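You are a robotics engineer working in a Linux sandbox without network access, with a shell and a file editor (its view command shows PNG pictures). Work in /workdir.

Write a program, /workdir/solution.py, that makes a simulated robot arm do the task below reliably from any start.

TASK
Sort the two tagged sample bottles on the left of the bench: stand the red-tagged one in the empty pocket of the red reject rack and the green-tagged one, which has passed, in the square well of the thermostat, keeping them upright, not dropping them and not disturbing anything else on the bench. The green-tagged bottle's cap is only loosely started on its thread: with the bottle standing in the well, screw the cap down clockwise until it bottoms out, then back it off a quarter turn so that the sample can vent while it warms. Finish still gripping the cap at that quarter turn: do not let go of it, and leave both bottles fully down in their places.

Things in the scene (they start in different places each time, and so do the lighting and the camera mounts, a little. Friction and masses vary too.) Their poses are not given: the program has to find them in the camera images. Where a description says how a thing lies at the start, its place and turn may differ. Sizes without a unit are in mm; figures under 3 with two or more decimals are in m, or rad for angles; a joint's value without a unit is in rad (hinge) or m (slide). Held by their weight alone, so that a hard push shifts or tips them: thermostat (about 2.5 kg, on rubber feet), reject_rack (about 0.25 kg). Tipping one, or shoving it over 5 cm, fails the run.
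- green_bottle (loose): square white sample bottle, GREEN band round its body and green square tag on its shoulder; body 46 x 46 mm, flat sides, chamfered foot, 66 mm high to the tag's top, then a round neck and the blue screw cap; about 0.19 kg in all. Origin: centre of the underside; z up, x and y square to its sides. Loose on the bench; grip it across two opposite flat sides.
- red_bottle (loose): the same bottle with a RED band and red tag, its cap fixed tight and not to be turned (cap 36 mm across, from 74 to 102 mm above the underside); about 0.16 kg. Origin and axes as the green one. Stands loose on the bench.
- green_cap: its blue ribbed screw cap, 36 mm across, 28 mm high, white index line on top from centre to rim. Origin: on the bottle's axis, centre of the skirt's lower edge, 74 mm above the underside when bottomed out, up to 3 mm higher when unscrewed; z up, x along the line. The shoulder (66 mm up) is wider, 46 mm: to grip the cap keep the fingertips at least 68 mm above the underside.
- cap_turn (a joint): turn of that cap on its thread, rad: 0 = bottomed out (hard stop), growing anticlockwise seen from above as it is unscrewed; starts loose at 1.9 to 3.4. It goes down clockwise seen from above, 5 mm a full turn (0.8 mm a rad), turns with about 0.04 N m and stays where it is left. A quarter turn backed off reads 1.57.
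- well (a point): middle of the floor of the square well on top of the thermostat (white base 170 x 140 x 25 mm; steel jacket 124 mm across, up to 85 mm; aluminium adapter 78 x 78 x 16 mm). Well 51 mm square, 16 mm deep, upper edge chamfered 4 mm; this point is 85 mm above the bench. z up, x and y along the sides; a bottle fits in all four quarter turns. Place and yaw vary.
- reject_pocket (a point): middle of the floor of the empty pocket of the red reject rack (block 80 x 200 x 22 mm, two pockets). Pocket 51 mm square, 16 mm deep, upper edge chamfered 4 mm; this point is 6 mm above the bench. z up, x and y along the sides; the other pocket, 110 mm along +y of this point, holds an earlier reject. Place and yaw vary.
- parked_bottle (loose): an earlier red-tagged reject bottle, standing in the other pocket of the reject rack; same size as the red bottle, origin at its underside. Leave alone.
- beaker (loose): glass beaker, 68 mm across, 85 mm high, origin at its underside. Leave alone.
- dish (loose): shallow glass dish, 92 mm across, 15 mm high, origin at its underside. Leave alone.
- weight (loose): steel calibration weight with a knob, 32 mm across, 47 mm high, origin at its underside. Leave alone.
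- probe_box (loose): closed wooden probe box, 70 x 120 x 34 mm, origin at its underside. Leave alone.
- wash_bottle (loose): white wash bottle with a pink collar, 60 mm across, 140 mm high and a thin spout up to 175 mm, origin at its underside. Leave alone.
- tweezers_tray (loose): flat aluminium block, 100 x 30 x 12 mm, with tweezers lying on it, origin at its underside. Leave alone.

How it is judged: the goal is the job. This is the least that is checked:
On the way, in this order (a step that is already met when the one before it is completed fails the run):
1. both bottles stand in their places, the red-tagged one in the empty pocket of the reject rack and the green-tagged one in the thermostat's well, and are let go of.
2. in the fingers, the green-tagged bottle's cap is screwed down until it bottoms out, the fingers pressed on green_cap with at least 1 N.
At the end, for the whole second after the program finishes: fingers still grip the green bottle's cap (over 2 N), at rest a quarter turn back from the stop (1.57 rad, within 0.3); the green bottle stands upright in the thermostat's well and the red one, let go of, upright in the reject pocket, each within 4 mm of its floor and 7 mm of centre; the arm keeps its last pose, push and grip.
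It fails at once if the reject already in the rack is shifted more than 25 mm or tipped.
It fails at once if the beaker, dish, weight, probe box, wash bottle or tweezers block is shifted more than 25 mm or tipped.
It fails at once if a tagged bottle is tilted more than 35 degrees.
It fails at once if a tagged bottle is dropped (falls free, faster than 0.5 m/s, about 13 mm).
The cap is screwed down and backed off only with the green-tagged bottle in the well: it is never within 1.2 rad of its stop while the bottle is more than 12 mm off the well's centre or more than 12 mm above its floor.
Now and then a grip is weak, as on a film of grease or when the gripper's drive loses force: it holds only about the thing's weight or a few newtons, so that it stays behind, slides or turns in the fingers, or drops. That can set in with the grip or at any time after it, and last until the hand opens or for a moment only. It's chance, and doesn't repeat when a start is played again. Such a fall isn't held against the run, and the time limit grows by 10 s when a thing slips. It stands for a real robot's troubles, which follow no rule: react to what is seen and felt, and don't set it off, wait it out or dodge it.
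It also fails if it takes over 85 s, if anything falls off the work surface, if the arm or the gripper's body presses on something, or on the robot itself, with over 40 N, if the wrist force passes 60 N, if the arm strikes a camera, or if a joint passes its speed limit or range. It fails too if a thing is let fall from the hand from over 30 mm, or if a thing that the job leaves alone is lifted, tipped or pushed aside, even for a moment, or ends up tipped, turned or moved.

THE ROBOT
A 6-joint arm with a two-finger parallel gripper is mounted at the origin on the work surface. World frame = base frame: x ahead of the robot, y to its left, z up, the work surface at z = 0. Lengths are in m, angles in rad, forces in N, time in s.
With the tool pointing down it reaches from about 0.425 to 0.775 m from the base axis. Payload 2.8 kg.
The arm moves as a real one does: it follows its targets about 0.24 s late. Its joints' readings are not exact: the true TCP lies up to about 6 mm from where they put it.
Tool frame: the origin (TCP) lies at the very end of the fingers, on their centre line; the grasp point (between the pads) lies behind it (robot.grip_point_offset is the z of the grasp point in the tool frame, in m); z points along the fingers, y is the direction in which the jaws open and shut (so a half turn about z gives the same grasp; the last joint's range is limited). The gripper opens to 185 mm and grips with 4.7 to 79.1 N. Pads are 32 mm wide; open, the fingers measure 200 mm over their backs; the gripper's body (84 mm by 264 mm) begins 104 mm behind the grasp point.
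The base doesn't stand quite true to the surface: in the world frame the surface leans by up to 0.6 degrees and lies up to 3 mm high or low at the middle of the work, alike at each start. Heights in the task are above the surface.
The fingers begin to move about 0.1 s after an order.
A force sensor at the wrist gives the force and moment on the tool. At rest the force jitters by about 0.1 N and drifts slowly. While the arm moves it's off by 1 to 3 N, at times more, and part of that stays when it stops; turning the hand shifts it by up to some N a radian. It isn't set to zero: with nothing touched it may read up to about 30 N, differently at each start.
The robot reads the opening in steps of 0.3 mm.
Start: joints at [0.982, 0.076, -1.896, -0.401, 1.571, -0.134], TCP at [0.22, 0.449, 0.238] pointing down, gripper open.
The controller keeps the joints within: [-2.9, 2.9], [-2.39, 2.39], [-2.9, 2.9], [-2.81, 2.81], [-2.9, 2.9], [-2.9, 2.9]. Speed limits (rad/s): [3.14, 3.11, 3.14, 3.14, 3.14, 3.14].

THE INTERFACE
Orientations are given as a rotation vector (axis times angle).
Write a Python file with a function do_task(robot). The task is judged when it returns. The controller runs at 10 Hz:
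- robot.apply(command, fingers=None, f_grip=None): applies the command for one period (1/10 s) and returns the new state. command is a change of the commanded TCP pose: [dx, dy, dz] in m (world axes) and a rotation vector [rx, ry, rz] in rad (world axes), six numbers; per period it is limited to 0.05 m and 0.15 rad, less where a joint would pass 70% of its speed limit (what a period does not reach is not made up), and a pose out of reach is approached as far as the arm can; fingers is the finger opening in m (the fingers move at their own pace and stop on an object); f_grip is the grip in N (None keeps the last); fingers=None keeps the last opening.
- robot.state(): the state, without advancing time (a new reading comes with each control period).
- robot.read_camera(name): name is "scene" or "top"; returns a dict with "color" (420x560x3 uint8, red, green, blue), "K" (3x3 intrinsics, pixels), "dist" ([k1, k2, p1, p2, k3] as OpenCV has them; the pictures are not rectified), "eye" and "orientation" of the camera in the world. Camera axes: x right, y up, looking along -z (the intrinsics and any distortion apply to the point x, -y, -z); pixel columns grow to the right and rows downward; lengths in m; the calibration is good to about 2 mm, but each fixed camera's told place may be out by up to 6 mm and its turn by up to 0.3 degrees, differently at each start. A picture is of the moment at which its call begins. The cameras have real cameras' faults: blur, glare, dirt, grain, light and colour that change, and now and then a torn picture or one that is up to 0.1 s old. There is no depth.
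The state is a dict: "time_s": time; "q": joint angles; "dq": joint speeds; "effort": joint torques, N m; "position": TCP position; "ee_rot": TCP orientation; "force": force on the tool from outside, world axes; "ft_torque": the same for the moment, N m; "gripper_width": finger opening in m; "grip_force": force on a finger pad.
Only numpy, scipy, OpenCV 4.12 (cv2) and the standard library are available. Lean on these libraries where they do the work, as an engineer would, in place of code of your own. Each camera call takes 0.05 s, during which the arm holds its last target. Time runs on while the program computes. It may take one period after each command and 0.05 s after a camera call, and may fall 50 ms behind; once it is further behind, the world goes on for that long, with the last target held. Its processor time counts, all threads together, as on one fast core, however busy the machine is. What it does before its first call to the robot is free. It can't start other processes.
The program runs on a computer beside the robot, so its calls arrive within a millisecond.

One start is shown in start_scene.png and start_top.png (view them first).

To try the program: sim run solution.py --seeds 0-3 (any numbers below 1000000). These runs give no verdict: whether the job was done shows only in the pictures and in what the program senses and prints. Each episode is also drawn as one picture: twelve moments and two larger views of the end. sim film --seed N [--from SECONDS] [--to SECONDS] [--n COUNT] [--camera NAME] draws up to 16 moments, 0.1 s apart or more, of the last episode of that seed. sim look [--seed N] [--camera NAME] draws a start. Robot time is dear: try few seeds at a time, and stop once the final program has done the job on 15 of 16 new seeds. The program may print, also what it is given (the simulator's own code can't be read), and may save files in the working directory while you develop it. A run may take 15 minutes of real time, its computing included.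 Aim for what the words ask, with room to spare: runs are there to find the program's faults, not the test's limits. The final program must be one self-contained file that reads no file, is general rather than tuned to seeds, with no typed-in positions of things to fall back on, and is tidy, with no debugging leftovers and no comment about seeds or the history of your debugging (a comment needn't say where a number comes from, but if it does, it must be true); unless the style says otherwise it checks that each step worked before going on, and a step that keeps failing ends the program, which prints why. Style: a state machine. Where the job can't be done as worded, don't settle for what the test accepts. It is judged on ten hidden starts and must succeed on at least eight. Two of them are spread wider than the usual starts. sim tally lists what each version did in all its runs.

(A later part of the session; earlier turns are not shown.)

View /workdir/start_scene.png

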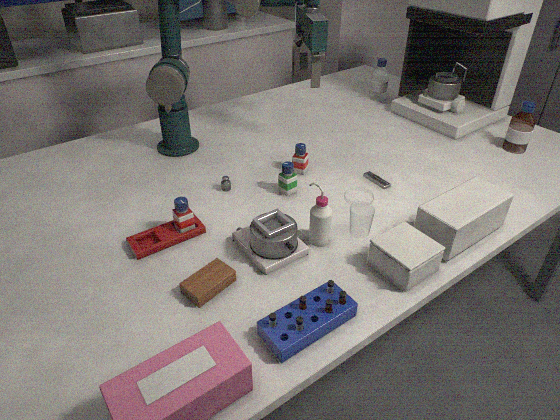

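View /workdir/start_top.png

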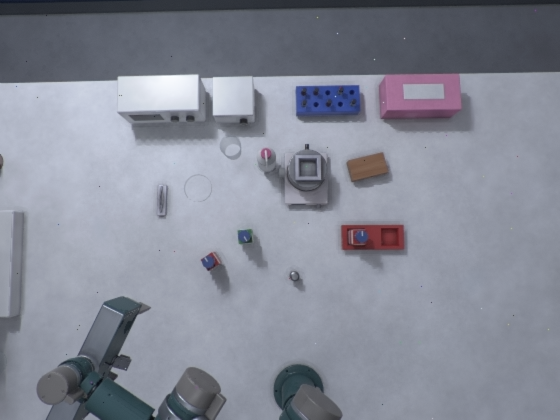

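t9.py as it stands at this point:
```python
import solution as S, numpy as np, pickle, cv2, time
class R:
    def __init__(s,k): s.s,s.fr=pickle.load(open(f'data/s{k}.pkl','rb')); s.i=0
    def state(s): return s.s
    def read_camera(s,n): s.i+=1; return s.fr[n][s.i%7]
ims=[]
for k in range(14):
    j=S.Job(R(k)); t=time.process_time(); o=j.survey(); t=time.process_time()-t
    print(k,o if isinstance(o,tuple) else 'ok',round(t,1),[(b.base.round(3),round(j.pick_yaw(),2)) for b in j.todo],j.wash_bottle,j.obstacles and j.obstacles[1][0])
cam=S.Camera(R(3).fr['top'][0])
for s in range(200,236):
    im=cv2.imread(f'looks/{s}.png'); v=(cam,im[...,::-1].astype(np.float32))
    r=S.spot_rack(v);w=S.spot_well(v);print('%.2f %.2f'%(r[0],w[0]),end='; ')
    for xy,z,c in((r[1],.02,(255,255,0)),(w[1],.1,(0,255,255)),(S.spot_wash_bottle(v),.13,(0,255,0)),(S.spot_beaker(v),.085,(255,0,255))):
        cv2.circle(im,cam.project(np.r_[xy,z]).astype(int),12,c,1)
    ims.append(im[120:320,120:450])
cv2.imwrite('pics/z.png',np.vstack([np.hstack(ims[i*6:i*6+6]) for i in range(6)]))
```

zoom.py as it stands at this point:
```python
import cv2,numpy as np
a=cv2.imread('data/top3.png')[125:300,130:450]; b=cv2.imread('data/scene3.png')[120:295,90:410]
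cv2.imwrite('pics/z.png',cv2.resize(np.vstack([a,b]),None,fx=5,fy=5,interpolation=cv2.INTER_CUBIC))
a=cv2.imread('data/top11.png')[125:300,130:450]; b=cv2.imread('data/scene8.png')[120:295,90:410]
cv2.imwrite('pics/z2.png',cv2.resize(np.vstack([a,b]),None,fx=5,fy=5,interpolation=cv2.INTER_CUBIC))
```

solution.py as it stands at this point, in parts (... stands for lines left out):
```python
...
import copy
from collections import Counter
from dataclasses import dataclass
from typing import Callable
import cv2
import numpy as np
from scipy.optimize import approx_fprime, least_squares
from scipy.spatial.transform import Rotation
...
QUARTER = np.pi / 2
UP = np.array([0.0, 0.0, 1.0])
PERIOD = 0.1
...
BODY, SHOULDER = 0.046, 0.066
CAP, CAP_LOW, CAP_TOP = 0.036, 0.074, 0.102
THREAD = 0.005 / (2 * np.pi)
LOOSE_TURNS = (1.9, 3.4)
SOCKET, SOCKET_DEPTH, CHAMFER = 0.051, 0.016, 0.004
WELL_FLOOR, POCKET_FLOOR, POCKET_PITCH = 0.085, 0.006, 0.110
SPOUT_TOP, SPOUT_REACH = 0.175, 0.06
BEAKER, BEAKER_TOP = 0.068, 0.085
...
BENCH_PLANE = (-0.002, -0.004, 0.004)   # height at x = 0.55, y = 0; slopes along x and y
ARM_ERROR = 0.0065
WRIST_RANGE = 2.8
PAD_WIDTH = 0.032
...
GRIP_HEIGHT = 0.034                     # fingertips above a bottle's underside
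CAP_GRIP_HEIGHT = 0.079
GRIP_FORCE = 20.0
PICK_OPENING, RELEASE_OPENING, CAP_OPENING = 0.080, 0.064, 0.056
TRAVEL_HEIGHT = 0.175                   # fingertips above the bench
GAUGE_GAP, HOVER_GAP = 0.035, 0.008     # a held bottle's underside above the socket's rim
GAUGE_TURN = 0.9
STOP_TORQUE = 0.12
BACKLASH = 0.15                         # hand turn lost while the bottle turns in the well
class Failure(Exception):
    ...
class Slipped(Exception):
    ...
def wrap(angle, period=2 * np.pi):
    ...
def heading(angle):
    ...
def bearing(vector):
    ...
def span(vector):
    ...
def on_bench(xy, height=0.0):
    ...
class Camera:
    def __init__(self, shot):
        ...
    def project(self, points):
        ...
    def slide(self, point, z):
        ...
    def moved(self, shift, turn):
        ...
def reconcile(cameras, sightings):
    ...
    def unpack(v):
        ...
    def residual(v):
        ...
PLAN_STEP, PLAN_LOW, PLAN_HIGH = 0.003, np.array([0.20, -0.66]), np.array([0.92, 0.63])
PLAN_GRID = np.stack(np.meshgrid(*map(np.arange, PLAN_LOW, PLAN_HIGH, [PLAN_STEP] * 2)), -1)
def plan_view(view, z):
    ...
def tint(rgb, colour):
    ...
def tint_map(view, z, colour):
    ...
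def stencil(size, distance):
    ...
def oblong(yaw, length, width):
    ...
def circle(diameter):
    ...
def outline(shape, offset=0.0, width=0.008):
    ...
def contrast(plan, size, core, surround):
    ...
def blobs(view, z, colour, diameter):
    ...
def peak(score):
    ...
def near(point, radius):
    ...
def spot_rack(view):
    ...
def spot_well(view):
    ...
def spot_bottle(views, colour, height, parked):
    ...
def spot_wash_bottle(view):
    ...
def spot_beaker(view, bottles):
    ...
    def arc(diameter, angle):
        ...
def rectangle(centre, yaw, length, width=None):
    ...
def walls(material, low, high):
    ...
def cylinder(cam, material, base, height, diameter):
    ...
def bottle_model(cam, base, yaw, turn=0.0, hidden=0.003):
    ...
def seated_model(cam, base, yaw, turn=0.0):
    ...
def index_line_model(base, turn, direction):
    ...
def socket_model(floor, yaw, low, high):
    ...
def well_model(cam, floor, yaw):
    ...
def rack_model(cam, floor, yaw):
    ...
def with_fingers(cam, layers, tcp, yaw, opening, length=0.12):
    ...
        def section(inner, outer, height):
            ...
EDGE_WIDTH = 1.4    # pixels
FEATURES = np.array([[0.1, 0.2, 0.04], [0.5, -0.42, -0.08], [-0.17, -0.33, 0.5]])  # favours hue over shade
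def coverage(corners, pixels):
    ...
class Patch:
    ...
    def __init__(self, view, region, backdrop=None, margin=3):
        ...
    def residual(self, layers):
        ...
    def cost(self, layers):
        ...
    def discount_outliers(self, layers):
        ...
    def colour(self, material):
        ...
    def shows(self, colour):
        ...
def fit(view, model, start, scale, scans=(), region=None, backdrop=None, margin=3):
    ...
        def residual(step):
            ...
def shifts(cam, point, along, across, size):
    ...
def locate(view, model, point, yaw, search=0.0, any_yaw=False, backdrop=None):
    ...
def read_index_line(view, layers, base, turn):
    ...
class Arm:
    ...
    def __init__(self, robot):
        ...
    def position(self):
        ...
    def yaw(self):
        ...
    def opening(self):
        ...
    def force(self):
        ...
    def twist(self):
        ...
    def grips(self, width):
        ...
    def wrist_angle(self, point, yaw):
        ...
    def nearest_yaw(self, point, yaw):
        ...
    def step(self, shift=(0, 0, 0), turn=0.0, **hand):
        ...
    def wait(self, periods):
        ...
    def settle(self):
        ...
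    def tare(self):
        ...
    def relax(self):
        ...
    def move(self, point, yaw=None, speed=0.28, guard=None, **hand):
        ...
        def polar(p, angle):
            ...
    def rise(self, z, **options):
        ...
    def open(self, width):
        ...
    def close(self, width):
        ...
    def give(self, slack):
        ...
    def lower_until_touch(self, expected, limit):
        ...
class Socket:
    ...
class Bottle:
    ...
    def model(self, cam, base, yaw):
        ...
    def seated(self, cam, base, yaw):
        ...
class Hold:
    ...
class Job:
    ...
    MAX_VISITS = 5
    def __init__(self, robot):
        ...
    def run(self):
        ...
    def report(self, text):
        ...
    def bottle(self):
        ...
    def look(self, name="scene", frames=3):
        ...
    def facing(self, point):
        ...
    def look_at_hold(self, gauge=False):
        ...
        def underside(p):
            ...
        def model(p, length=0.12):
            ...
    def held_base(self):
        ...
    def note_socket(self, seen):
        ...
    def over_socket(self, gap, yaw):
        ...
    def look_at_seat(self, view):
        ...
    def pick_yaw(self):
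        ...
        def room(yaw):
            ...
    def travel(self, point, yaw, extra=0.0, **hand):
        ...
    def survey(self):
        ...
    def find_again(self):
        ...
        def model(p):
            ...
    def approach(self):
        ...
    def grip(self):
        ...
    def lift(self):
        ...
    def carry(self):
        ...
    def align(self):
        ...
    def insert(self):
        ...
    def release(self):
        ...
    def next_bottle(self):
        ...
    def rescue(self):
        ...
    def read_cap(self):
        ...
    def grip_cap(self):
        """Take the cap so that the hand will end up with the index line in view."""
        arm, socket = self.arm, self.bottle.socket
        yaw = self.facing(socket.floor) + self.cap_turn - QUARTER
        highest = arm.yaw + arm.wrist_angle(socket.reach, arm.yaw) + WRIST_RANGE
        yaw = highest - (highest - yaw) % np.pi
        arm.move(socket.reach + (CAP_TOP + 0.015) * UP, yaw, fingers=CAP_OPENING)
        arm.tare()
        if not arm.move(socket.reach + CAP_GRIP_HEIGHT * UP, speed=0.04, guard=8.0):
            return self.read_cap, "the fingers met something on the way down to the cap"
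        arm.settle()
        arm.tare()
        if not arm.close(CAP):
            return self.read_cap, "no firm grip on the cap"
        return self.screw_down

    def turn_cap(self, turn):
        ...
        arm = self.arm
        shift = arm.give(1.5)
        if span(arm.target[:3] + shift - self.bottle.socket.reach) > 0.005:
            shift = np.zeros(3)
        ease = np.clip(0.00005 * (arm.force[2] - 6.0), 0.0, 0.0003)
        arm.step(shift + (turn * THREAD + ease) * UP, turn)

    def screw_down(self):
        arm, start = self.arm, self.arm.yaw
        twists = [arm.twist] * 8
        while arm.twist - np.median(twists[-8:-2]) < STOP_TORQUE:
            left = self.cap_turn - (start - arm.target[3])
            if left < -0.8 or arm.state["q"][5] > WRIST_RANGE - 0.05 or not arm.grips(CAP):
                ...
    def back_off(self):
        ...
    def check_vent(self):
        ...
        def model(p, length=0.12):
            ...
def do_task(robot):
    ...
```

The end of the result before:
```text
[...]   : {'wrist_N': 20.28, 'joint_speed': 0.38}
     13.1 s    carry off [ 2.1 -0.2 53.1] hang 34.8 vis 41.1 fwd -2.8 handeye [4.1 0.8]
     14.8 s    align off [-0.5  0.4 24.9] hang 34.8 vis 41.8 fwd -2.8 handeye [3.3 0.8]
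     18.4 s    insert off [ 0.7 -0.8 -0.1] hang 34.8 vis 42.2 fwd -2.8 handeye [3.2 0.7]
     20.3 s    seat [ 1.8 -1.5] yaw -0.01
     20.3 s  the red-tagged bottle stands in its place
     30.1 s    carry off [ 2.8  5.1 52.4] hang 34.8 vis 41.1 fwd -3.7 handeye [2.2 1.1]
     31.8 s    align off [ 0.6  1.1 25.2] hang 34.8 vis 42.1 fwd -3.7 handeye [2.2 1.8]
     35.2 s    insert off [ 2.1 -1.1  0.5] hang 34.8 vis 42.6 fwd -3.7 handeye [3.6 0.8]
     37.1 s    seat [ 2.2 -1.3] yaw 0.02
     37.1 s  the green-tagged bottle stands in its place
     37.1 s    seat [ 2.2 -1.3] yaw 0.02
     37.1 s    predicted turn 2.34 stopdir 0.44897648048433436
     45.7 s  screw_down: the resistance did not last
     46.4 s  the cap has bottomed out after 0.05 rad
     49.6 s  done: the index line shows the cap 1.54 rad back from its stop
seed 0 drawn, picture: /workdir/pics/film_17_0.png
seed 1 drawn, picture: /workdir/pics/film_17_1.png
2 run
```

```bash
cd /workdir; cat > show.py <<'E'
import sys,pickle,numpy as np,cv2
import solution as S
np.set_printoptions(suppress=True,linewidth=200,precision=3)
def trace(seed,tags,every=1,t0=0,t1=99):
    L,I,F=pickle.load(open(f'data/run{seed}.pkl','rb'));last=None
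    for i,(t,c,s) in enumerate(L):
        if t!=last and t not in('screw_down','back_off','lift'): f0=L[i-1][2]['force'];m0=L[i-1][2]['ft_torque']
        last=t
        if t in tags and i%every==0 and t0<=s['time_s']<=t1:
            print(t[:6],'%.1f'%s['time_s'],(c[:3]*1e3).round(1),((s['position']-c[:3])*1e3).round(1),'%.2f'%c[3],(s['force']-f0).round(1),'%.3f'%(s['ft_torque']-m0)[2],'%.1f %.1f'%(s['gripper_width']*1e3,s['grip_force']))
def sheet(seeds,n=9):
    rows=[]
    for seed in seeds:
        L,I,F=pickle.load(open(f'data/run{seed}.pkl','rb'));row=[]
        for tag,t,i,cd,layers,p,sc in F:
            if tag=='survey' or not sc: continue
            cam=S.Camera.__new__(S.Camera);cam.__dict__=cd;im=I[i][2]
            c=np.vstack([f for l in layers for m,f in l if m=='tag']).mean(0)+[0,0,.01]
            u,v=np.round(cam.project(c)).astype(int);k=4
            o=cv2.resize(np.ascontiguousarray(im[v-36:v+36,u-26:u+26,::-1]),None,fx=k,fy=k,interpolation=cv2.INTER_CUBIC)
            for l in layers:
                for _,f in l:
                    for q in (cam.project(f)-[u-26,v-36]+.5)*k-.5: cv2.circle(o,np.round(q).astype(int),1,(0,255,255),-1)
            cv2.putText(o,f'{seed} {tag} {t:.0f}',(2,12),0,.45,(0,0,255),1);row.append(o)
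        row=row[:n-1]+row[-1:] if len(row)>n else row+[0*row[0]]*(n-len(row))
        rows.append(np.hstack(row))
    cv2.imwrite('pics/z.png',np.vstack(rows))
E
python3 -c "
from show import *
trace(0,['insert'],1,35,43);trace(0,['screw_down','back_off'],2);trace(1,['screw_down'],1,43);trace(1,['grip','lift'],1,0,15);sheet([0,1])"
```

View /workdir/pics/z.png

```text
insert 35.9 [ 544.4 -167.4  138.2] [0.7 0.5 1.9] -0.48 [-0.3  0.4  0.1] 0.012 46.0 19.9
insert 36.0 [ 544.4 -167.4  138.2] [0.4 0.6 1.1] -0.48 [0.1 0.4 0.3] 0.003 46.0 19.9
insert 36.1 [ 544.4 -167.4  137. ] [0.3 0.4 2.1] -0.48 [0.3 0.3 0.5] 0.000 46.0 19.9
insert 36.2 [ 544.4 -167.4  135.8] [0.4 0.3 3.1] -0.48 [0.3 0.2 0.7] 0.002 46.0 19.9
insert 36.3 [ 544.4 -167.4  134.6] [0.3 0.3 3.4] -0.48 [-0.   0.3  0.1] -0.005 46.0 19.9
insert 36.4 [ 544.4 -167.4  133.4] [0.2 0.3 3.5] -0.48 [-0.2  0.1 -0. ] 0.002 46.0 19.9
insert 36.5 [ 544.4 -167.4  132.2] [0.2 0.3 3.5] -0.48 [-0.   0.5  0. ] -0.003 46.0 19.9
insert 36.6 [ 544.4 -167.4  131. ] [0.2 0.3 3.5] -0.48 [0.  0.5 0.3] 0.006 46.0 19.9
insert 36.7 [ 544.4 -167.4  129.8] [0.2 0.3 3.6] -0.48 [-0.2  0.4 -0.1] 0.005 46.0 19.9
insert 36.8 [ 544.4 -167.4  128.6] [0.2 0.3 3.5] -0.48 [-0.1  0.2  0.1] 0.009 46.0 19.9
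insert 36.9 [ 544.4 -167.4  127.4] [0.2 0.3 3.6] -0.48 [0.1 0.3 0.2] 0.007 46.0 19.9
insert 37.0 [ 544.4 -167.4  126.2] [0.2 0.3 3.6] -0.48 [0.1 0.4 0.1] 0.003 46.0 19.9
insert 37.1 [ 544.4 -167.4  125. ] [0.2 0.3 3.7] -0.48 [-4.   2.4  5.9] 0.042 46.0 19.9
insert 37.2 [ 544.  -167.2  125. ] [ 1.  -0.   3.2] -0.48 [-10.5   4.4  15.6] -0.007 46.0 20.0
insert 37.3 [ 543.4 -167.   126. ] [ 1.7 -0.3  2. ] -0.48 [-9.5  4.  15.3] -0.020 46.0 20.0
insert 37.4 [ 542.9 -166.8  127. ] [ 2.2 -0.5  0.9] -0.48 [-9.6  4.1 17.8] -0.008 46.0 20.0
insert 37.5 [ 544.4 -167.2  127.5] [ 0.5 -0.   0.2] -0.48 [-2.3  1.9  2.6] 0.023 46.0 20.0
insert 37.6 [ 544.4 -167.2  127.5] [-0.   0.2 -0.3] -0.48 [0.7 0.1 1.2] 0.003 46.0 20.0
insert 39.2 [ 544.7 -167.   138.2] [ 0.4 -0.1  3.9] -0.48 [-0.4  0.1 -0.3] -0.001 46.0 20.0
insert 39.3 [ 544.7 -167.   138.2] [ 1.5 -0.3  4.6] -0.48 [-0.1 -0.3  0.3] -0.009 46.0 20.0
insert 39.4 [ 544.7 -167.   137. ] [ 1.8 -0.3  5.2] -0.48 [-0.1  0.2  0.2] 0.007 46.0 20.0
insert 39.5 [ 544.7 -167.   135.8] [ 1.5 -0.1  5. ] -0.48 [-0.3 -0.   0.1] 0.003 46.0 20.0
insert 39.6 [ 544.7 -167.   134.6] [0.9 0.1 4.3] -0.48 [-0.   0.1  0.2] 0.001 46.0 20.0
insert 39.7 [ 544.7 -167.   133.4] [0.6 0.3 3.9] -0.48 [-0.  -0.   0.3] 0.006 46.0 20.0
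insert 39.8 [ 544.7 -167.   132.2] [0.4 0.4 3.8] -0.48 [-0.3 -0.1  0.4] 0.005 46.0 20.0
insert 39.9 [ 544.7 -167.   131. ] [0.4 0.4 3.7] -0.48 [-0.1  0.   0.3] -0.001 46.0 20.0
insert 40.0 [ 544.7 -167.   129.8] [0.3 0.4 3.6] -0.48 [ 0.2  0.1 -0.1] 0.007 46.0 20.0
insert 40.1 [ 544.7 -167.   128.6] [0.3 0.4 3.6] -0.48 [-0.4 -0.1 -0.2] -0.004 46.0 20.0
insert 40.2 [ 544.7 -167.   127.4] [0.3 0.4 3.6] -0.48 [ 0.1 -0.   0.3] 0.004 46.0 20.0
insert 40.3 [ 544.7 -167.   126.2] [0.3 0.4 3.6] -0.48 [-0.3  0.1  0.2] 0.012 46.0 20.0
insert 40.4 [ 544.7 -167.   125. ] [0.3 0.4 3.6] -0.48 [-0.6  0.2  0.6] -0.000 46.0 20.0
insert 40.5 [ 544.7 -167.   123.8] [0.1 0.5 3.5] -0.48 [-0.6  0.4  0.4] 0.003 46.0 20.0
insert 40.6 [ 544.7 -167.   122.6] [0.1 0.5 3.4] -0.48 [-0.9  0.7  0.4] -0.003 46.0 20.0
insert 40.7 [ 544.7 -166.9  121.4] [0.2 0.5 3.5] -0.48 [-1.4  0.6  0.9] -0.009 46.0 20.0
insert 40.8 [ 544.6 -166.9  120.2] [0.2 0.4 3.5] -0.48 [-1.8  0.9  0.5] -0.001 46.0 20.0
insert 40.9 [ 544.5 -166.8  119. ] [0.3 0.4 3.5] -0.48 [-2.2  1.2  0.9] 0.002 46.0 20.0
insert 41.0 [ 544.4 -166.7  118.4] [0.4 0.3 2.9] -0.48 [-1.9  0.6  0.7] -0.003 46.0 20.0
insert 41.1 [ 544.3 -166.7  117.8] [0.5 0.2 2.5] -0.48 [-1.4  0.4  0.7] -0.005 46.0 20.0
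insert 41.2 [ 544.2 -166.6  117.2] [0.5 0.2 2.4] -0.48 [-0.6  0.3  0.1] -0.010 46.0 20.0
insert 41.3 [ 544.2 -166.6  116.6] [0.5 0.2 2.4] -0.48 [-0.2  0.   0.3] -0.011 46.0 20.0
insert 41.4 [ 544.2 -166.6  116. ] [0.5 0.2 2.4] -0.48 [ 0.2 -0.   0.1] -0.011 46.0 20.0
insert 41.5 [ 544.2 -166.6  115.4] [0.4 0.3 2.3] -0.48 [-0.1  0.2 -0.1] 0.006 46.0 20.0
insert 41.6 [ 544.2 -166.6  114.8] [0.6 0.2 2.6] -0.48 [-4.8  1.9  7.6] 0.002 46.0 20.0
insert 41.7 [ 543.7 -166.4  115. ] [ 1.1 -0.   2.3] -0.48 [-10.    4.1  14.5] -0.003 46.0 20.0
insert 41.8 [ 543.2 -166.2  116. ] [ 1.7 -0.3  1.3] -0.48 [-11.4   4.6  17.3] -0.004 46.0 20.0
insert 41.9 [ 542.6 -166.   117. ] [ 2.2 -0.5  0.3] -0.48 [-10.9   4.4  19.7] -0.001 46.0 20.0
insert 42.0 [ 544.2 -166.3  117. ] [ 0.6 -0.1  0.3] -0.48 [-9.8  3.9 21.2] -0.011 46.0 20.0
insert 42.1 [ 544.2 -166.3  117. ] [ 0.6 -0.1  0.3] -0.48 [-10.    2.3  20.7] -0.031 46.0 20.0
screw_ 48.1 [ 538.2 -163.7  161.4] [0.3 0.5 0.9] 0.08 [-1.   2.   0.5] -0.028 35.4 20.0
screw_ 48.3 [ 538.2 -163.7  161.2] [0.3 0.5 1. ] -0.08 [-1.   1.8 -0. ] -0.013 35.4 20.0
screw_ 48.5 [ 538.2 -163.7  161.1] [0.2 0.6 1. ] -0.24 [-0.7  1.5  0.9] -0.004 35.4 20.0
screw_ 48.7 [ 538.2 -163.7  161. ] [0.3 0.5 1. ] -0.40 [-1.1  0.9  1.9] 0.014 35.4 20.0
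screw_ 48.9 [ 538.2 -163.7  160.9] [0.3 0.5 1.1] -0.56 [-1.6  0.6  1.3] 0.040 35.4 20.0
screw_ 49.1 [ 538.2 -163.8  160.7] [0.4 0.5 1.1] -0.72 [-1.9 -0.2  1.8] 0.043 35.4 20.0
screw_ 49.3 [ 538.  -163.9  160.6] [0.5 0.6 1. ] -0.88 [-2.6  0.3  2.9] 0.070 35.4 20.0
screw_ 49.5 [ 537.7 -164.   160.5] [0.6 0.8 1.1] -1.04 [-3.4 -0.1  3.9] 0.085 35.4 20.0
screw_ 49.7 [ 537.2 -164.2  160.4] [0.9 1.  1. ] -1.20 [-4.6  0.   5.9] 0.092 35.4 20.0
screw_ 49.9 [ 536.5 -164.4  160.3] [1.6 1.2 0.9] -1.36 [-5.8  0.2  8.9] 0.094 35.4 20.0
screw_ 50.1 [ 535.5 -164.5  160.5] [2.5 1.5 0.4] -1.52 [-6.2  1.1 13.8] 0.119 35.4 20.0
screw_ 50.3 [ 534.3 -164.5  161. ] [ 3.2  1.7 -0.2] -1.68 [-4.   0.7 12.9] 0.126 35.4 20.0
screw_ 50.5 [ 534.1 -164.6  161.4] [ 2.6  1.8 -0.6] -1.79 [-0.8  0.6  8. ] 0.131 35.4 20.0
screw_ 50.7 [ 534.1 -164.6  161.5] [ 2.1  1.8 -0.6] -1.86 [-0.3  0.8  6.2] 0.129 35.4 20.0
screw_ 50.9 [ 534.1 -164.6  161.4] [ 1.9  1.8 -0.6] -1.93 [-0.9  0.7  5.2] 0.134 35.4 20.0
screw_ 51.1 [ 534.1 -164.6  161.3] [ 1.9  1.9 -0.6] -2.00 [-1.1  0.2  5. ] 0.128 35.4 20.0
screw_ 51.3 [ 534.  -164.6  161.3] [ 1.7  1.9 -0.8] -2.07 [-4.9  0.   8.1] 0.387 35.4 20.0
screw_ 51.5 [ 534.  -164.6  161.3] [ 1.7  1.9 -0.9] -2.00 [-0.6  1.3  3.9] 0.573 35.4 20.0
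screw_ 51.7 [ 534.  -164.6  161.3] [ 0.9  1.5 -0.5] -2.00 [ 0.1  0.5 -1.9] 0.370 35.4 20.0
back_o 51.9 [ 534.  -164.6  161.3] [ 0.2  0.8 -0.2] -1.98 [ 0.5  0.4 -4.5] 0.288 35.4 20.0
back_o 52.1 [ 534.  -164.6  161.4] [0.1 0.5 0.4] -1.91 [-0.2  0.8 -2.2] 0.115 35.4 20.0
back_o 52.3 [ 534.  -164.6  161.5] [-0.2  0.5  0.3] -1.80 [-0.8  0.1 -1.9] 0.098 35.4 20.0
back_o 52.5 [ 533.9 -164.7  161.6] [-0.2  0.4  0.2] -1.66 [-0.5  0.1 -1.4] 0.073 35.4 20.0
back_o 52.7 [ 533.9 -164.7  161.7] [-0.2  0.5  0.2] -1.48 [ 0.5  0.7 -2.1] 0.043 35.4 20.0
back_o 52.9 [ 533.9 -164.7  161.9] [-0.2  0.5  0.2] -1.29 [ 1.5  0.8 -1.4] 0.037 35.4 20.0
back_o 53.1 [ 534.  -164.7  162. ] [-0.4  0.6  0. ] -1.10 [ 1.3  1.2 -1. ] 0.031 35.4 20.0
back_o 53.3 [ 534.1 -164.8  162.2] [-0.6  0.7 -0.2] -0.90 [ 1.3  0.8 -1.1] 0.015 35.4 20.0
back_o 53.5 [ 534.1 -164.8  162.3] [-0.8  0.8 -0.4] -0.72 [ 1.3  1.4 -0.9] -0.002 35.4 20.0
back_o 53.7 [ 534.1 -164.8  162.5] [-1.   0.8 -0.6] -0.56 [ 1.8  2.4 -1.1] -0.021 35.4 20.0
back_o 53.9 [ 534.3 -164.7  162.6] [-1.3  0.8 -0.8] -0.43 [ 1.7  2.2 -1.3] -0.035 35.4 20.0
back_o 54.1 [ 534.4 -164.6  162.6] [-1.5  0.8 -0.9] -0.34 [ 1.8  2.5 -0.7] -0.025 35.4 20.0
back_o 54.3 [ 534.5 -164.6  162.7] [-1.6  0.8 -0.9] -0.29 [1.8 2.5 0.9] -0.048 35.4 20.0
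back_o 54.5 [ 534.7 -164.5  162.7] [-1.8  0.6 -0.8] -0.29 [ 1.2  2.4 -1.1] -0.057 35.4 20.0
back_o 54.7 [ 534.7 -164.4  162.7] [-0.9  0.2  0.2] -0.29 [ 0.5  2.2 -1.9] -0.055 35.4 20.0
back_o 54.9 [ 534.7 -164.4  162.7] [-0.2 -0.1  0.9] -0.29 [ 0.2  2.1 -1.8] -0.045 35.4 20.0
screw_ 43.0 [632.   23.8 161.3] [0.5 0.5 1.2] -1.09 [ 0.1 -1.7  0.4] 0.004 35.4 20.0
screw_ 43.1 [632.   23.8 161.2] [0.5 0.5 1.2] -1.17 [ 0.2 -0.7 -0.2] 0.019 35.4 20.0
screw_ 43.2 [632.   23.8 161.2] [0.5 0.5 1.2] -1.25 [ 0.5 -0.4 -0.5] 0.026 35.4 20.0
screw_ 43.3 [632.   23.8 161.1] [0.6 0.5 1.2] -1.33 [ 1.4 -0.4 -0.9] 0.046 35.4 20.0
screw_ 43.4 [632.   23.8 161. ] [0.6 0.5 1.2] -1.41 [ 1.7 -0.6 -0.9] 0.083 35.4 20.0
screw_ 43.5 [632.   23.8 161. ] [0.7 0.5 1.3] -1.49 [ 1.6 -0.1 -1.3] 0.084 35.4 20.0
screw_ 43.6 [632.   23.8 160.9] [0.6 0.5 1.2] -1.57 [ 2.1 -0.4 -0.5] 0.086 35.4 20.0
screw_ 43.7 [632.   23.8 160.8] [0.6 0.5 1.2] -1.65 [ 2.3 -0.3 -0.8] 0.112 35.4 20.0
screw_ 43.8 [632.1  23.8 160.8] [0.5 0.5 1.2] -1.73 [ 2.9 -0.5 -1.1] 0.125 35.4 20.0
screw_ 43.9 [632.2  23.8 160.7] [0.3 0.5 1.2] -1.81 [ 1.9 -0.8 -1.5] 0.133 35.4 20.0
screw_ 44.0 [632.2  23.8 160.6] [0.4 0.5 1.1] -1.89 [ 2.2 -0.5 -0.2] 0.140 35.4 20.0
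screw_ 44.1 [632.2  23.7 160.6] [0.4 0.5 1.1] -1.97 [ 2.2 -0.7 -0.2] 0.148 35.4 20.0
screw_ 44.2 [632.2  23.7 160.6] [0.4 0.5 1. ] -2.00 [ 2.4 -1.3 -0.5] 0.162 35.4 20.0
screw_ 44.3 [632.3  23.7 160.5] [0.4 0.5 1. ] -2.04 [ 2.6 -1.1 -0.5] 0.172 35.4 20.0
screw_ 44.4 [632.4  23.7 160.5] [0.3 0.5 1. ] -2.07 [ 2.5 -1.1 -0. ] 0.174 35.4 20.0
screw_ 44.5 [632.5  23.7 160.5] [0.3 0.5 1. ] -2.11 [ 2.7 -1.5 -0.1] 0.180 35.4 20.0
screw_ 44.6 [632.6  23.6 160.4] [0.2 0.6 1. ] -2.14 [ 2.9 -1.4  0.6] 0.174 35.4 20.0
screw_ 44.7 [632.7  23.6 160.4] [0.1 0.6 0.9] -2.18 [ 2.4 -1.7  0.8] 0.186 35.4 20.0
screw_ 44.8 [632.8  23.5 160.4] [0.  0.7 0.9] -2.21 [ 3.4 -2.2  2. ] 0.190 35.4 20.0
screw_ 44.9 [633.   23.4 160.4] [-0.1  0.8  0.9] -2.25 [ 3.1 -2.3  2.6] 0.190 35.4 20.0
screw_ 45.0 [633.2  23.2 160.3] [-0.3  0.8  0.9] -2.28 [ 3.4 -2.4  3.6] 0.198 35.4 20.0
screw_ 45.1 [633.4  23.1 160.3] [-0.4  0.9  0.9] -2.32 [ 3.1 -2.3  4.8] 0.193 35.4 20.0
screw_ 45.2 [633.5  23.  160.3] [-0.5  1.   0.8] -2.35 [ 3.2 -2.6  6.4] 0.195 35.4 20.0
screw_ 45.3 [633.7  22.8 160.3] [-0.7  1.   0.8] -2.39 [ 4.2 -3.   7.2] 0.394 35.4 20.0
screw_ 45.4 [633.7  22.8 160.3] [-0.4  0.8  0.9] -2.32 [ 5.3 -4.1  7.5] 0.471 35.4 20.0
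screw_ 45.5 [633.7  22.8 160.3] [-0.2  0.8  0.9] -2.32 [ 5.1 -3.8  6.7] 0.466 35.4 20.0
screw_ 45.6 [633.7  22.8 160.3] [-0.2  0.8  0.9] -2.32 [ 4.6 -3.5  7.2] 0.335 35.4 20.0
screw_ 45.7 [633.7  22.8 160.3] [-0.1  0.8  0.9] -2.32 [ 4.4 -3.5  7.2] 0.255 35.4 20.0
screw_ 45.8 [634.   22.6 160.3] [-0.5  1.   0.8] -2.35 [ 4.4 -3.4  7.3] 0.221 35.4 20.0
screw_ 45.9 [634.4  22.3 160.3] [-0.7  1.3  0.8] -2.39 [ 3.9 -3.   7.1] 0.295 35.4 20.0
screw_ 46.0 [634.6  22.1 160.4] [-0.7  1.5  0.8] -2.42 [ 4.3 -4.   6.3] 0.456 35.4 20.0
screw_ 46.1 [634.6  22.1 160.4] [-0.4  1.4  0.8] -2.37 [ 4.1 -3.5  6.2] 0.719 35.4 20.0
screw_ 46.2 [634.6  22.1 160.4] [-0.2  1.5  0.8] -2.37 [ 2.5 -2.7  6.7] 0.676 35.4 20.0
screw_ 46.3 [634.6  22.1 160.4] [-0.1  1.5  0.8] -2.37 [ 1.9 -2.5  7. ] 0.569 35.4 20.0
screw_ 46.4 [634.6  22.1 160.4] [-0.   1.4  0.8] -2.37 [ 1.9 -2.5  7.1] 0.502 35.4 20.0
grip 7.0 [484.7 301.8  33.5] [0.4 0.5 1.1] 1.64 [ 0.  -0.1  0.3] 0.002 80.1 0.0
grip 7.1 [484.7 301.8  33.5] [0.4 0.4 1. ] 1.64 [ 0.2 -0.2  0. ] 0.009 80.1 0.0
grip 7.2 [484.7 301.8  33.5] [0.3 0.4 0.9] 1.64 [-0.  -0.2  0. ] 0.005 80.1 0.0
grip 7.3 [484.7 301.8  33.5] [0.3 0.4 0.8] 1.64 [ 0.  -0.3  0.1] 0.013 72.8 0.0
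grip 7.4 [484.7 301.8  33.5] [0.3 0.4 0.8] 1.64 [-0.2 -0.3  0.2] 0.001 63.9 0.0
grip 7.5 [484.7 301.8  33.5] [0.3 0.4 0.8] 1.64 [-0.1 -0.3  0.2] 0.000 55.0 0.0
grip 7.6 [484.7 301.8  33.5] [0.2 0.4 0.8] 1.64 [-0.3  0.3 -0.3] 0.012 46.0 1.1
grip 7.7 [484.7 301.8  33.5] [0.2 0.4 0.8] 1.64 [-0.1 -0.3  0.4] 0.009 46.0 20.0
lift 7.8 [484.7 301.8  35.4] [ 0.2  0.4 -1.1] 1.64 [-0.1 -0.2  0.4] 0.009 46.0 20.0
lift 7.9 [484.7 301.8  39.5] [ 0.3  0.4 -5.2] 1.64 [-0.1 -0.2  0.5] 0.012 46.0 20.0
lift 8.0 [484.7 301.8  43.6] [-0.2  0.1 -9.3] 1.64 [ 0.6 -0.3 -1.7] 0.001 46.0 20.0
lift 8.1 [484.7 301.8  45.5] [-1.6 -0.5 -9.2] 1.64 [-0.7  0.3 -2.1] 0.014 46.0 20.0
lift 8.2 [484.7 301.8  45.5] [-2.1 -0.7 -5.6] 1.64 [-0.2 -0.4 -1.9] 0.001 46.0 20.0
lift 8.3 [484.7 301.8  45.5] [-1.3 -0.4 -2.3] 1.64 [-0.7 -0.3 -1.8] 0.015 46.0 20.0
lift 8.4 [484.7 301.8  45.5] [-0.5  0.  -0.6] 1.64 [-0.4 -0.5 -1.4] 0.013 46.0 20.0
lift 8.5 [484.7 301.8  45.5] [-0.3  0.2 -0. ] 1.64 [-0.3 -0.3 -1.9] 0.020 46.0 20.0
lift 8.6 [484.7 301.8  45.5] [-0.1  0.2  0.2] 1.64 [-0.5 -0.3 -1.9] 0.020 46.0 20.0
```

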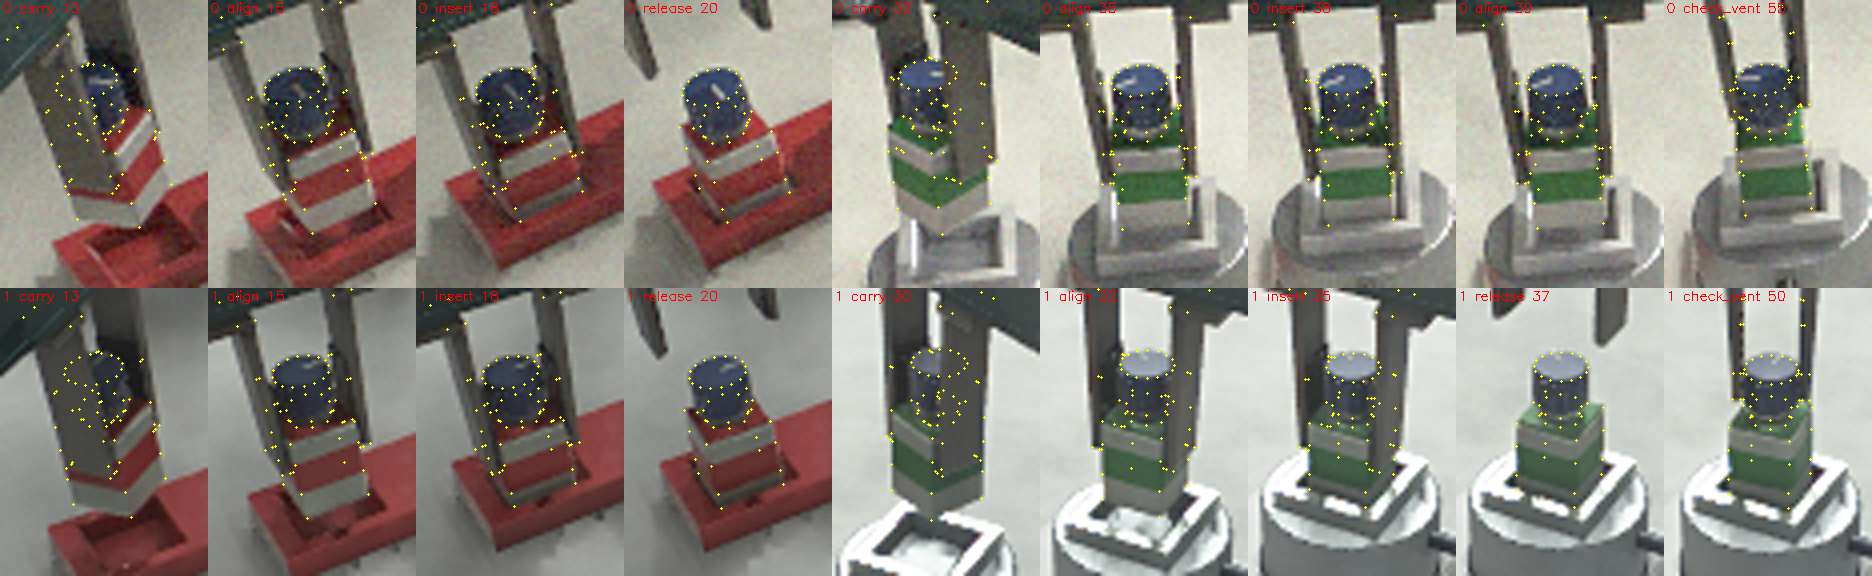

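```bash
cd /workdir; export OMP_NUM_THREADS=1 OPENBLAS_NUM_THREADS=1; python3 - <<'E'
from show import *
for seed in(0,1):
    L,I,F=pickle.load(open(f'data/run{seed}.pkl','rb'))
    print([(t,(p[:2]*1e3).round(1),round(p[2],3)) for t,_,_,_,_,p,sc in F if t in('check_vent','read_cap')])
    last=None;A=[];B=[]
    for i,(t,c,s) in enumerate(L):
        if t!=last: f0=np.mean([x[2]['force'] for x in L[i:i+6]],0);m0=np.mean([x[2]['ft_torque'] for x in L[i:i+6]],0)
        last=t
        if t=='insert':
            f=s['force']-f0;m=s['ft_torque']-m0
            if np.linalg.norm(f)>1.5:
                print(s['time_s'],round(s['position'][2]*1e3,1),f.round(1),m.round(2),[ (np.array([-m[1]-h*f[0],m[0]-h*f[1]])/f[2]*1e3).round(0) for h in(.29,.31,.33)], 'lever',round(np.hypot(*m[:2])/np.hypot(*f[:2]),3))
import t9
for k in range(14):
    j=S.Job(t9.R(k));j.survey();o=[]
    for b in j.todo:
        d=b.socket.floor-b.socket.reach;a=j.facing(b.socket.floor);o+=[d@S.heading(a),d@S.heading(a+S.QUARTER)]
    print(k,(np.array(o)*1e3).round(1))
E
```

```text
[('read_cap', array([ 541.2, -165. ]), np.float64(-0.456)), ('check_vent', array([ 535.5, -165.2]), np.float64(-0.441))]
17.9 36.8 [-0.5  1.3  3.3] [ 0.27  0.2  -0.01] [array([-15., -30.]), array([-12., -38.]), array([ -8., -45.])] lever 0.244
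18.0 36.8 [-1.   1.6  7.1] [ 0.47  0.41 -0.  ] [array([-17.,   0.]), array([-14.,  -4.]), array([-11.,  -9.])] lever 0.328
18.1 36.8 [-1.3  1.9  9.8] [ 0.65  0.55 -0.  ] [array([-19.,  11.]), array([-16.,   7.]), array([-13.,   3.])] lever 0.376
18.2 36.8 [-1.3  1.8  9.3] [0.61 0.55 0.01] [array([-18.,   8.]), array([-16.,   4.]), array([-13.,  -0.])] lever 0.361
18.3 36.8 [-1.1  1.7  9.1] [0.58 0.54 0.  ] [array([-23.,   9.]), array([-21.,   5.]), array([-18.,   2.])] lever 0.385
18.4 36.8 [-1.2  1.7  9. ] [ 0.58  0.55 -0.  ] [array([-22.,   9.]), array([-20.,   5.]), array([-17.,   1.])] lever 0.378
37.0667 128.6 [-4.   2.1  5.6] [0.63 1.09 0.04] [array([13.,  2.]), array([28., -6.]), array([ 42., -13.])] lever 0.277
37.1667 128.3 [-10.5   4.1  15.4] [ 1.15  2.74 -0.01] [array([20., -2.]), array([33., -8.]), array([ 47., -13.])] lever 0.264
37.2667 128.0 [-9.5  3.7 15. ] [ 1.06  2.56 -0.02] [array([13., -1.]), array([26., -6.]), array([ 39., -11.])] lever 0.271
37.3667 127.9 [-9.6  3.8 17.5] [ 1.05  2.5  -0.01] [array([17., -4.]), array([28., -8.]), array([ 39., -12.])] lever 0.262
37.4667 127.6 [-2.3  1.6  2.4] [0.52 0.79 0.02] [array([-45.,  18.]), array([-25.,   4.]), array([-5., -9.])] lever 0.329
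40.6917 124.8 [-1.2  0.6  0.8] [ 0.2   0.36 -0.01] [array([-3., 18.]), array([27.,  3.]), array([ 58., -13.])] lever 0.297
40.7917 123.6 [-1.6  0.9  0.4] [ 0.24  0.44 -0.  ] [array([ 91., -96.]), array([ 170., -142.]), array([ 249., -188.])] lever 0.262
40.8917 122.4 [-2.1  1.2  0.8] [0.27 0.48 0.  ] [array([163., -99.]), array([ 218., -131.]), array([ 273., -162.])] lever 0.23
40.9917 121.3 [-1.8  0.6  0.6] [ 0.25  0.44 -0.  ] [array([121.,  94.]), array([179.,  73.]), array([236.,  52.])] lever 0.267
41.5917 117.4 [-4.7  1.9  7.5] [0.53 1.19 0.  ] [array([21., -3.]), array([34., -8.]), array([ 46., -14.])] lever 0.259
41.6917 117.3 [-9.8  4.1 14.3] [ 1.11  2.54 -0.  ] [array([21., -4.]), array([ 35., -10.]), array([ 49., -16.])] lever 0.261
41.7917 117.3 [-11.2   4.6  17.1] [ 1.26  2.87 -0.  ] [array([22., -4.]), array([35., -9.]), array([ 48., -15.])] lever 0.259
41.8917 117.3 [-10.8   4.4  19.6] [ 1.2   2.75 -0.  ] [array([19., -4.]), array([30., -9.]), array([ 41., -13.])] lever 0.257
41.9917 117.3 [-9.6  3.9 21.1] [ 1.09  2.47 -0.01] [array([15., -2.]), array([24., -6.]), array([ 33., -10.])] lever 0.26
42.0917 117.3 [-9.9  2.3 20.6] [ 0.66  2.56 -0.03] [array([15., -0.]), array([24., -2.]), array([34., -5.])] lever 0.261
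[('read_cap', array([637.3,  23.7]), np.float64(0.473)), ('check_vent', array([634.3,  24.4]), np.float64(0.558))]
17.875 37.9 [-0.3  1.1  3.7] [ 0.26  0.22 -0.  ] [array([-31., -15.]), array([-29., -21.]), array([-28., -26.])] lever 0.297
17.975 37.8 [-1.4  1.7  7.9] [0.49 0.52 0.01] [array([-14.,   1.]), array([-11.,  -3.]), array([-7., -7.])] lever 0.328
18.075 37.8 [-1.9  2.3 10.8] [0.67 0.73 0.  ] [array([-16.,   2.]), array([-13.,  -2.]), array([-9., -7.])] lever 0.336
18.175 37.8 [-1.8  1.6 10.1] [0.6  0.71 0.  ] [array([-18.,  13.]), array([-15.,  10.]), array([-11.,   6.])] lever 0.383
18.275 37.9 [-0.7  0.7 11.6] [ 0.31  0.42 -0.  ] [array([-20.,  11.]), array([-19.,   9.]), array([-17.,   8.])] lever 0.56
18.375 37.8 [-0.7  0.6 11.7] [0.32 0.42 0.01] [array([-18.,  12.]), array([-17.,  11.]), array([-16.,  10.])] lever 0.556
34.7083 118.0 [-1.2 -0.2  3. ] [ 0.01  0.34 -0.01] [array([ 1., 27.]), array([ 9., 28.]), array([17., 30.])] lever 0.283
34.8083 118.0 [-0.7 -0.2  4.4] [-0.02  0.37 -0.  ] [array([-35.,   6.]), array([-32.,   7.]), array([-28.,   7.])] lever 0.488
34.9083 118.0 [-1.4 -0.2  7.7] [-0.01  0.62  0.  ] [array([-27.,   5.]), array([-23.,   6.]), array([-19.,   6.])] lever 0.428
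35.0083 118.0 [-1.9 -0.4  8.9] [-0.03  0.71 -0.  ] [array([-19.,  10.]), array([-15.,  11.]), array([-11.,  12.])] lever 0.374
35.1083 118.0 [-1.9 -0.2  9.1] [-0.01  0.72 -0.  ] [array([-19.,   5.]), array([-14.,   5.]), array([-10.,   5.])] lever 0.377
35.2083 118.0 [-1.9 -0.2  9. ] [-0.03  0.72  0.01] [array([-18.,   3.]), array([-14.,   4.]), array([-9.,  4.])] lever 0.372
0 ok 2.5 [(array([ 0.445,  0.151, -0.001]), np.float64(1.4)), (array([ 0.457,  0.257, -0.001]), np.float64(1.4))] [0.809 0.066] [ 0.439 -0.29 ]
1 ok 2.3 [(array([ 0.485,  0.302, -0.001]), np.float64(1.64)), (array([ 0.429,  0.113, -0.001]), np.float64(1.64))] [0.785 0.075] [ 0.458 -0.176]
2 ok 2.3 [(array([ 0.606,  0.223, -0.001]), np.float64(-0.34)), (array([ 0.455,  0.398, -0.   ]), np.float64(-0.34))] [0.779 0.15 ] [ 0.486 -0.284]
3 ok 2.2 [(array([ 0.5  ,  0.294, -0.001]), np.float64(1.28)), (array([ 0.539,  0.124, -0.001]), np.float64(1.28))] [0.785 0.072] [ 0.573 -0.305]
4 ok 2.4 [(array([ 0.535,  0.46 , -0.   ]), np.float64(0.93)), (array([ 0.457,  0.169, -0.001]), np.float64(0.93))] [0.773 0.108] [ 0.48 -0.23]
5 ok 2.5 [(array([ 0.504,  0.153, -0.001]), np.float64(1.78)), (array([ 0.525,  0.402, -0.   ]), np.float64(1.78))] [0.8   0.096] [ 0.537 -0.302]
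6 ok 2.6 [(array([ 0.392,  0.297, -0.   ]), np.float64(0.4)), (array([ 0.49 ,  0.365, -0.   ]), np.float64(0.4))] [0.659 0.162] [ 0.464 -0.233]
7 ok 2.5 [(array([ 0.486,  0.293, -0.001]), np.float64(1.84)), (array([ 0.388,  0.17 , -0.001]), np.float64(1.84))] [0.773 0.078] [ 0.442 -0.092]
8 ok 2.5 [(array([0.415, 0.396, 0.   ]), np.float64(1.6)), (array([ 0.449,  0.167, -0.001]), np.float64(1.6))] [0.785 0.075] [ 0.539 -0.245]
9 ok 2.9 [(array([ 0.497,  0.282, -0.001]), np.float64(1.4)), (array([0.404, 0.44 , 0.   ]), np.float64(1.4))] [0.782 0.132] [ 0.529 -0.179]
10 ok 2.3 [(array([ 0.548,  0.447, -0.   ]), np.float64(0.7)), (array([ 0.562,  0.225, -0.001]), np.float64(0.7))] [0.797 0.105] [ 0.559 -0.155]
11 ok 2.4 [(array([ 0.52 ,  0.313, -0.001]), np.float64(0.66)), (array([ 0.587,  0.165, -0.001]), np.float64(0.66))] [0.728 0.081] [ 0.372 -0.281]
12 ok 2.8 [(array([ 0.483,  0.179, -0.001]), np.float64(1.19)), (array([ 0.512,  0.362, -0.   ]), np.float64(1.19))] [0.8   0.099] [ 0.48  -0.194]
13 ok 2.4 [(array([ 0.512,  0.071, -0.002]), np.float64(1.99)), (array([ 0.45 ,  0.385, -0.   ]), np.float64(1.99))] [0.827 0.03 ] [ 0.406 -0.226]
0.24 0.82; 
Traceback (most recent call last):
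  File "<stdin>", line 13, in <module>
  File "/workdir/t9.py", line 14, in <module>
    for xy,z,c in((r[1],.02,(255,255,0)),(w[1],.1,(0,255,255)),(S.spot_wash_bottle(v),.13,(0,255,0)),(S.spot_beaker(v),.085,(255,0,255))):
                                                                                                      ~~~~~~~~~~~~~^^^
TypeError: spot_beaker() missing 1 required positional argument: 'bottles'
```

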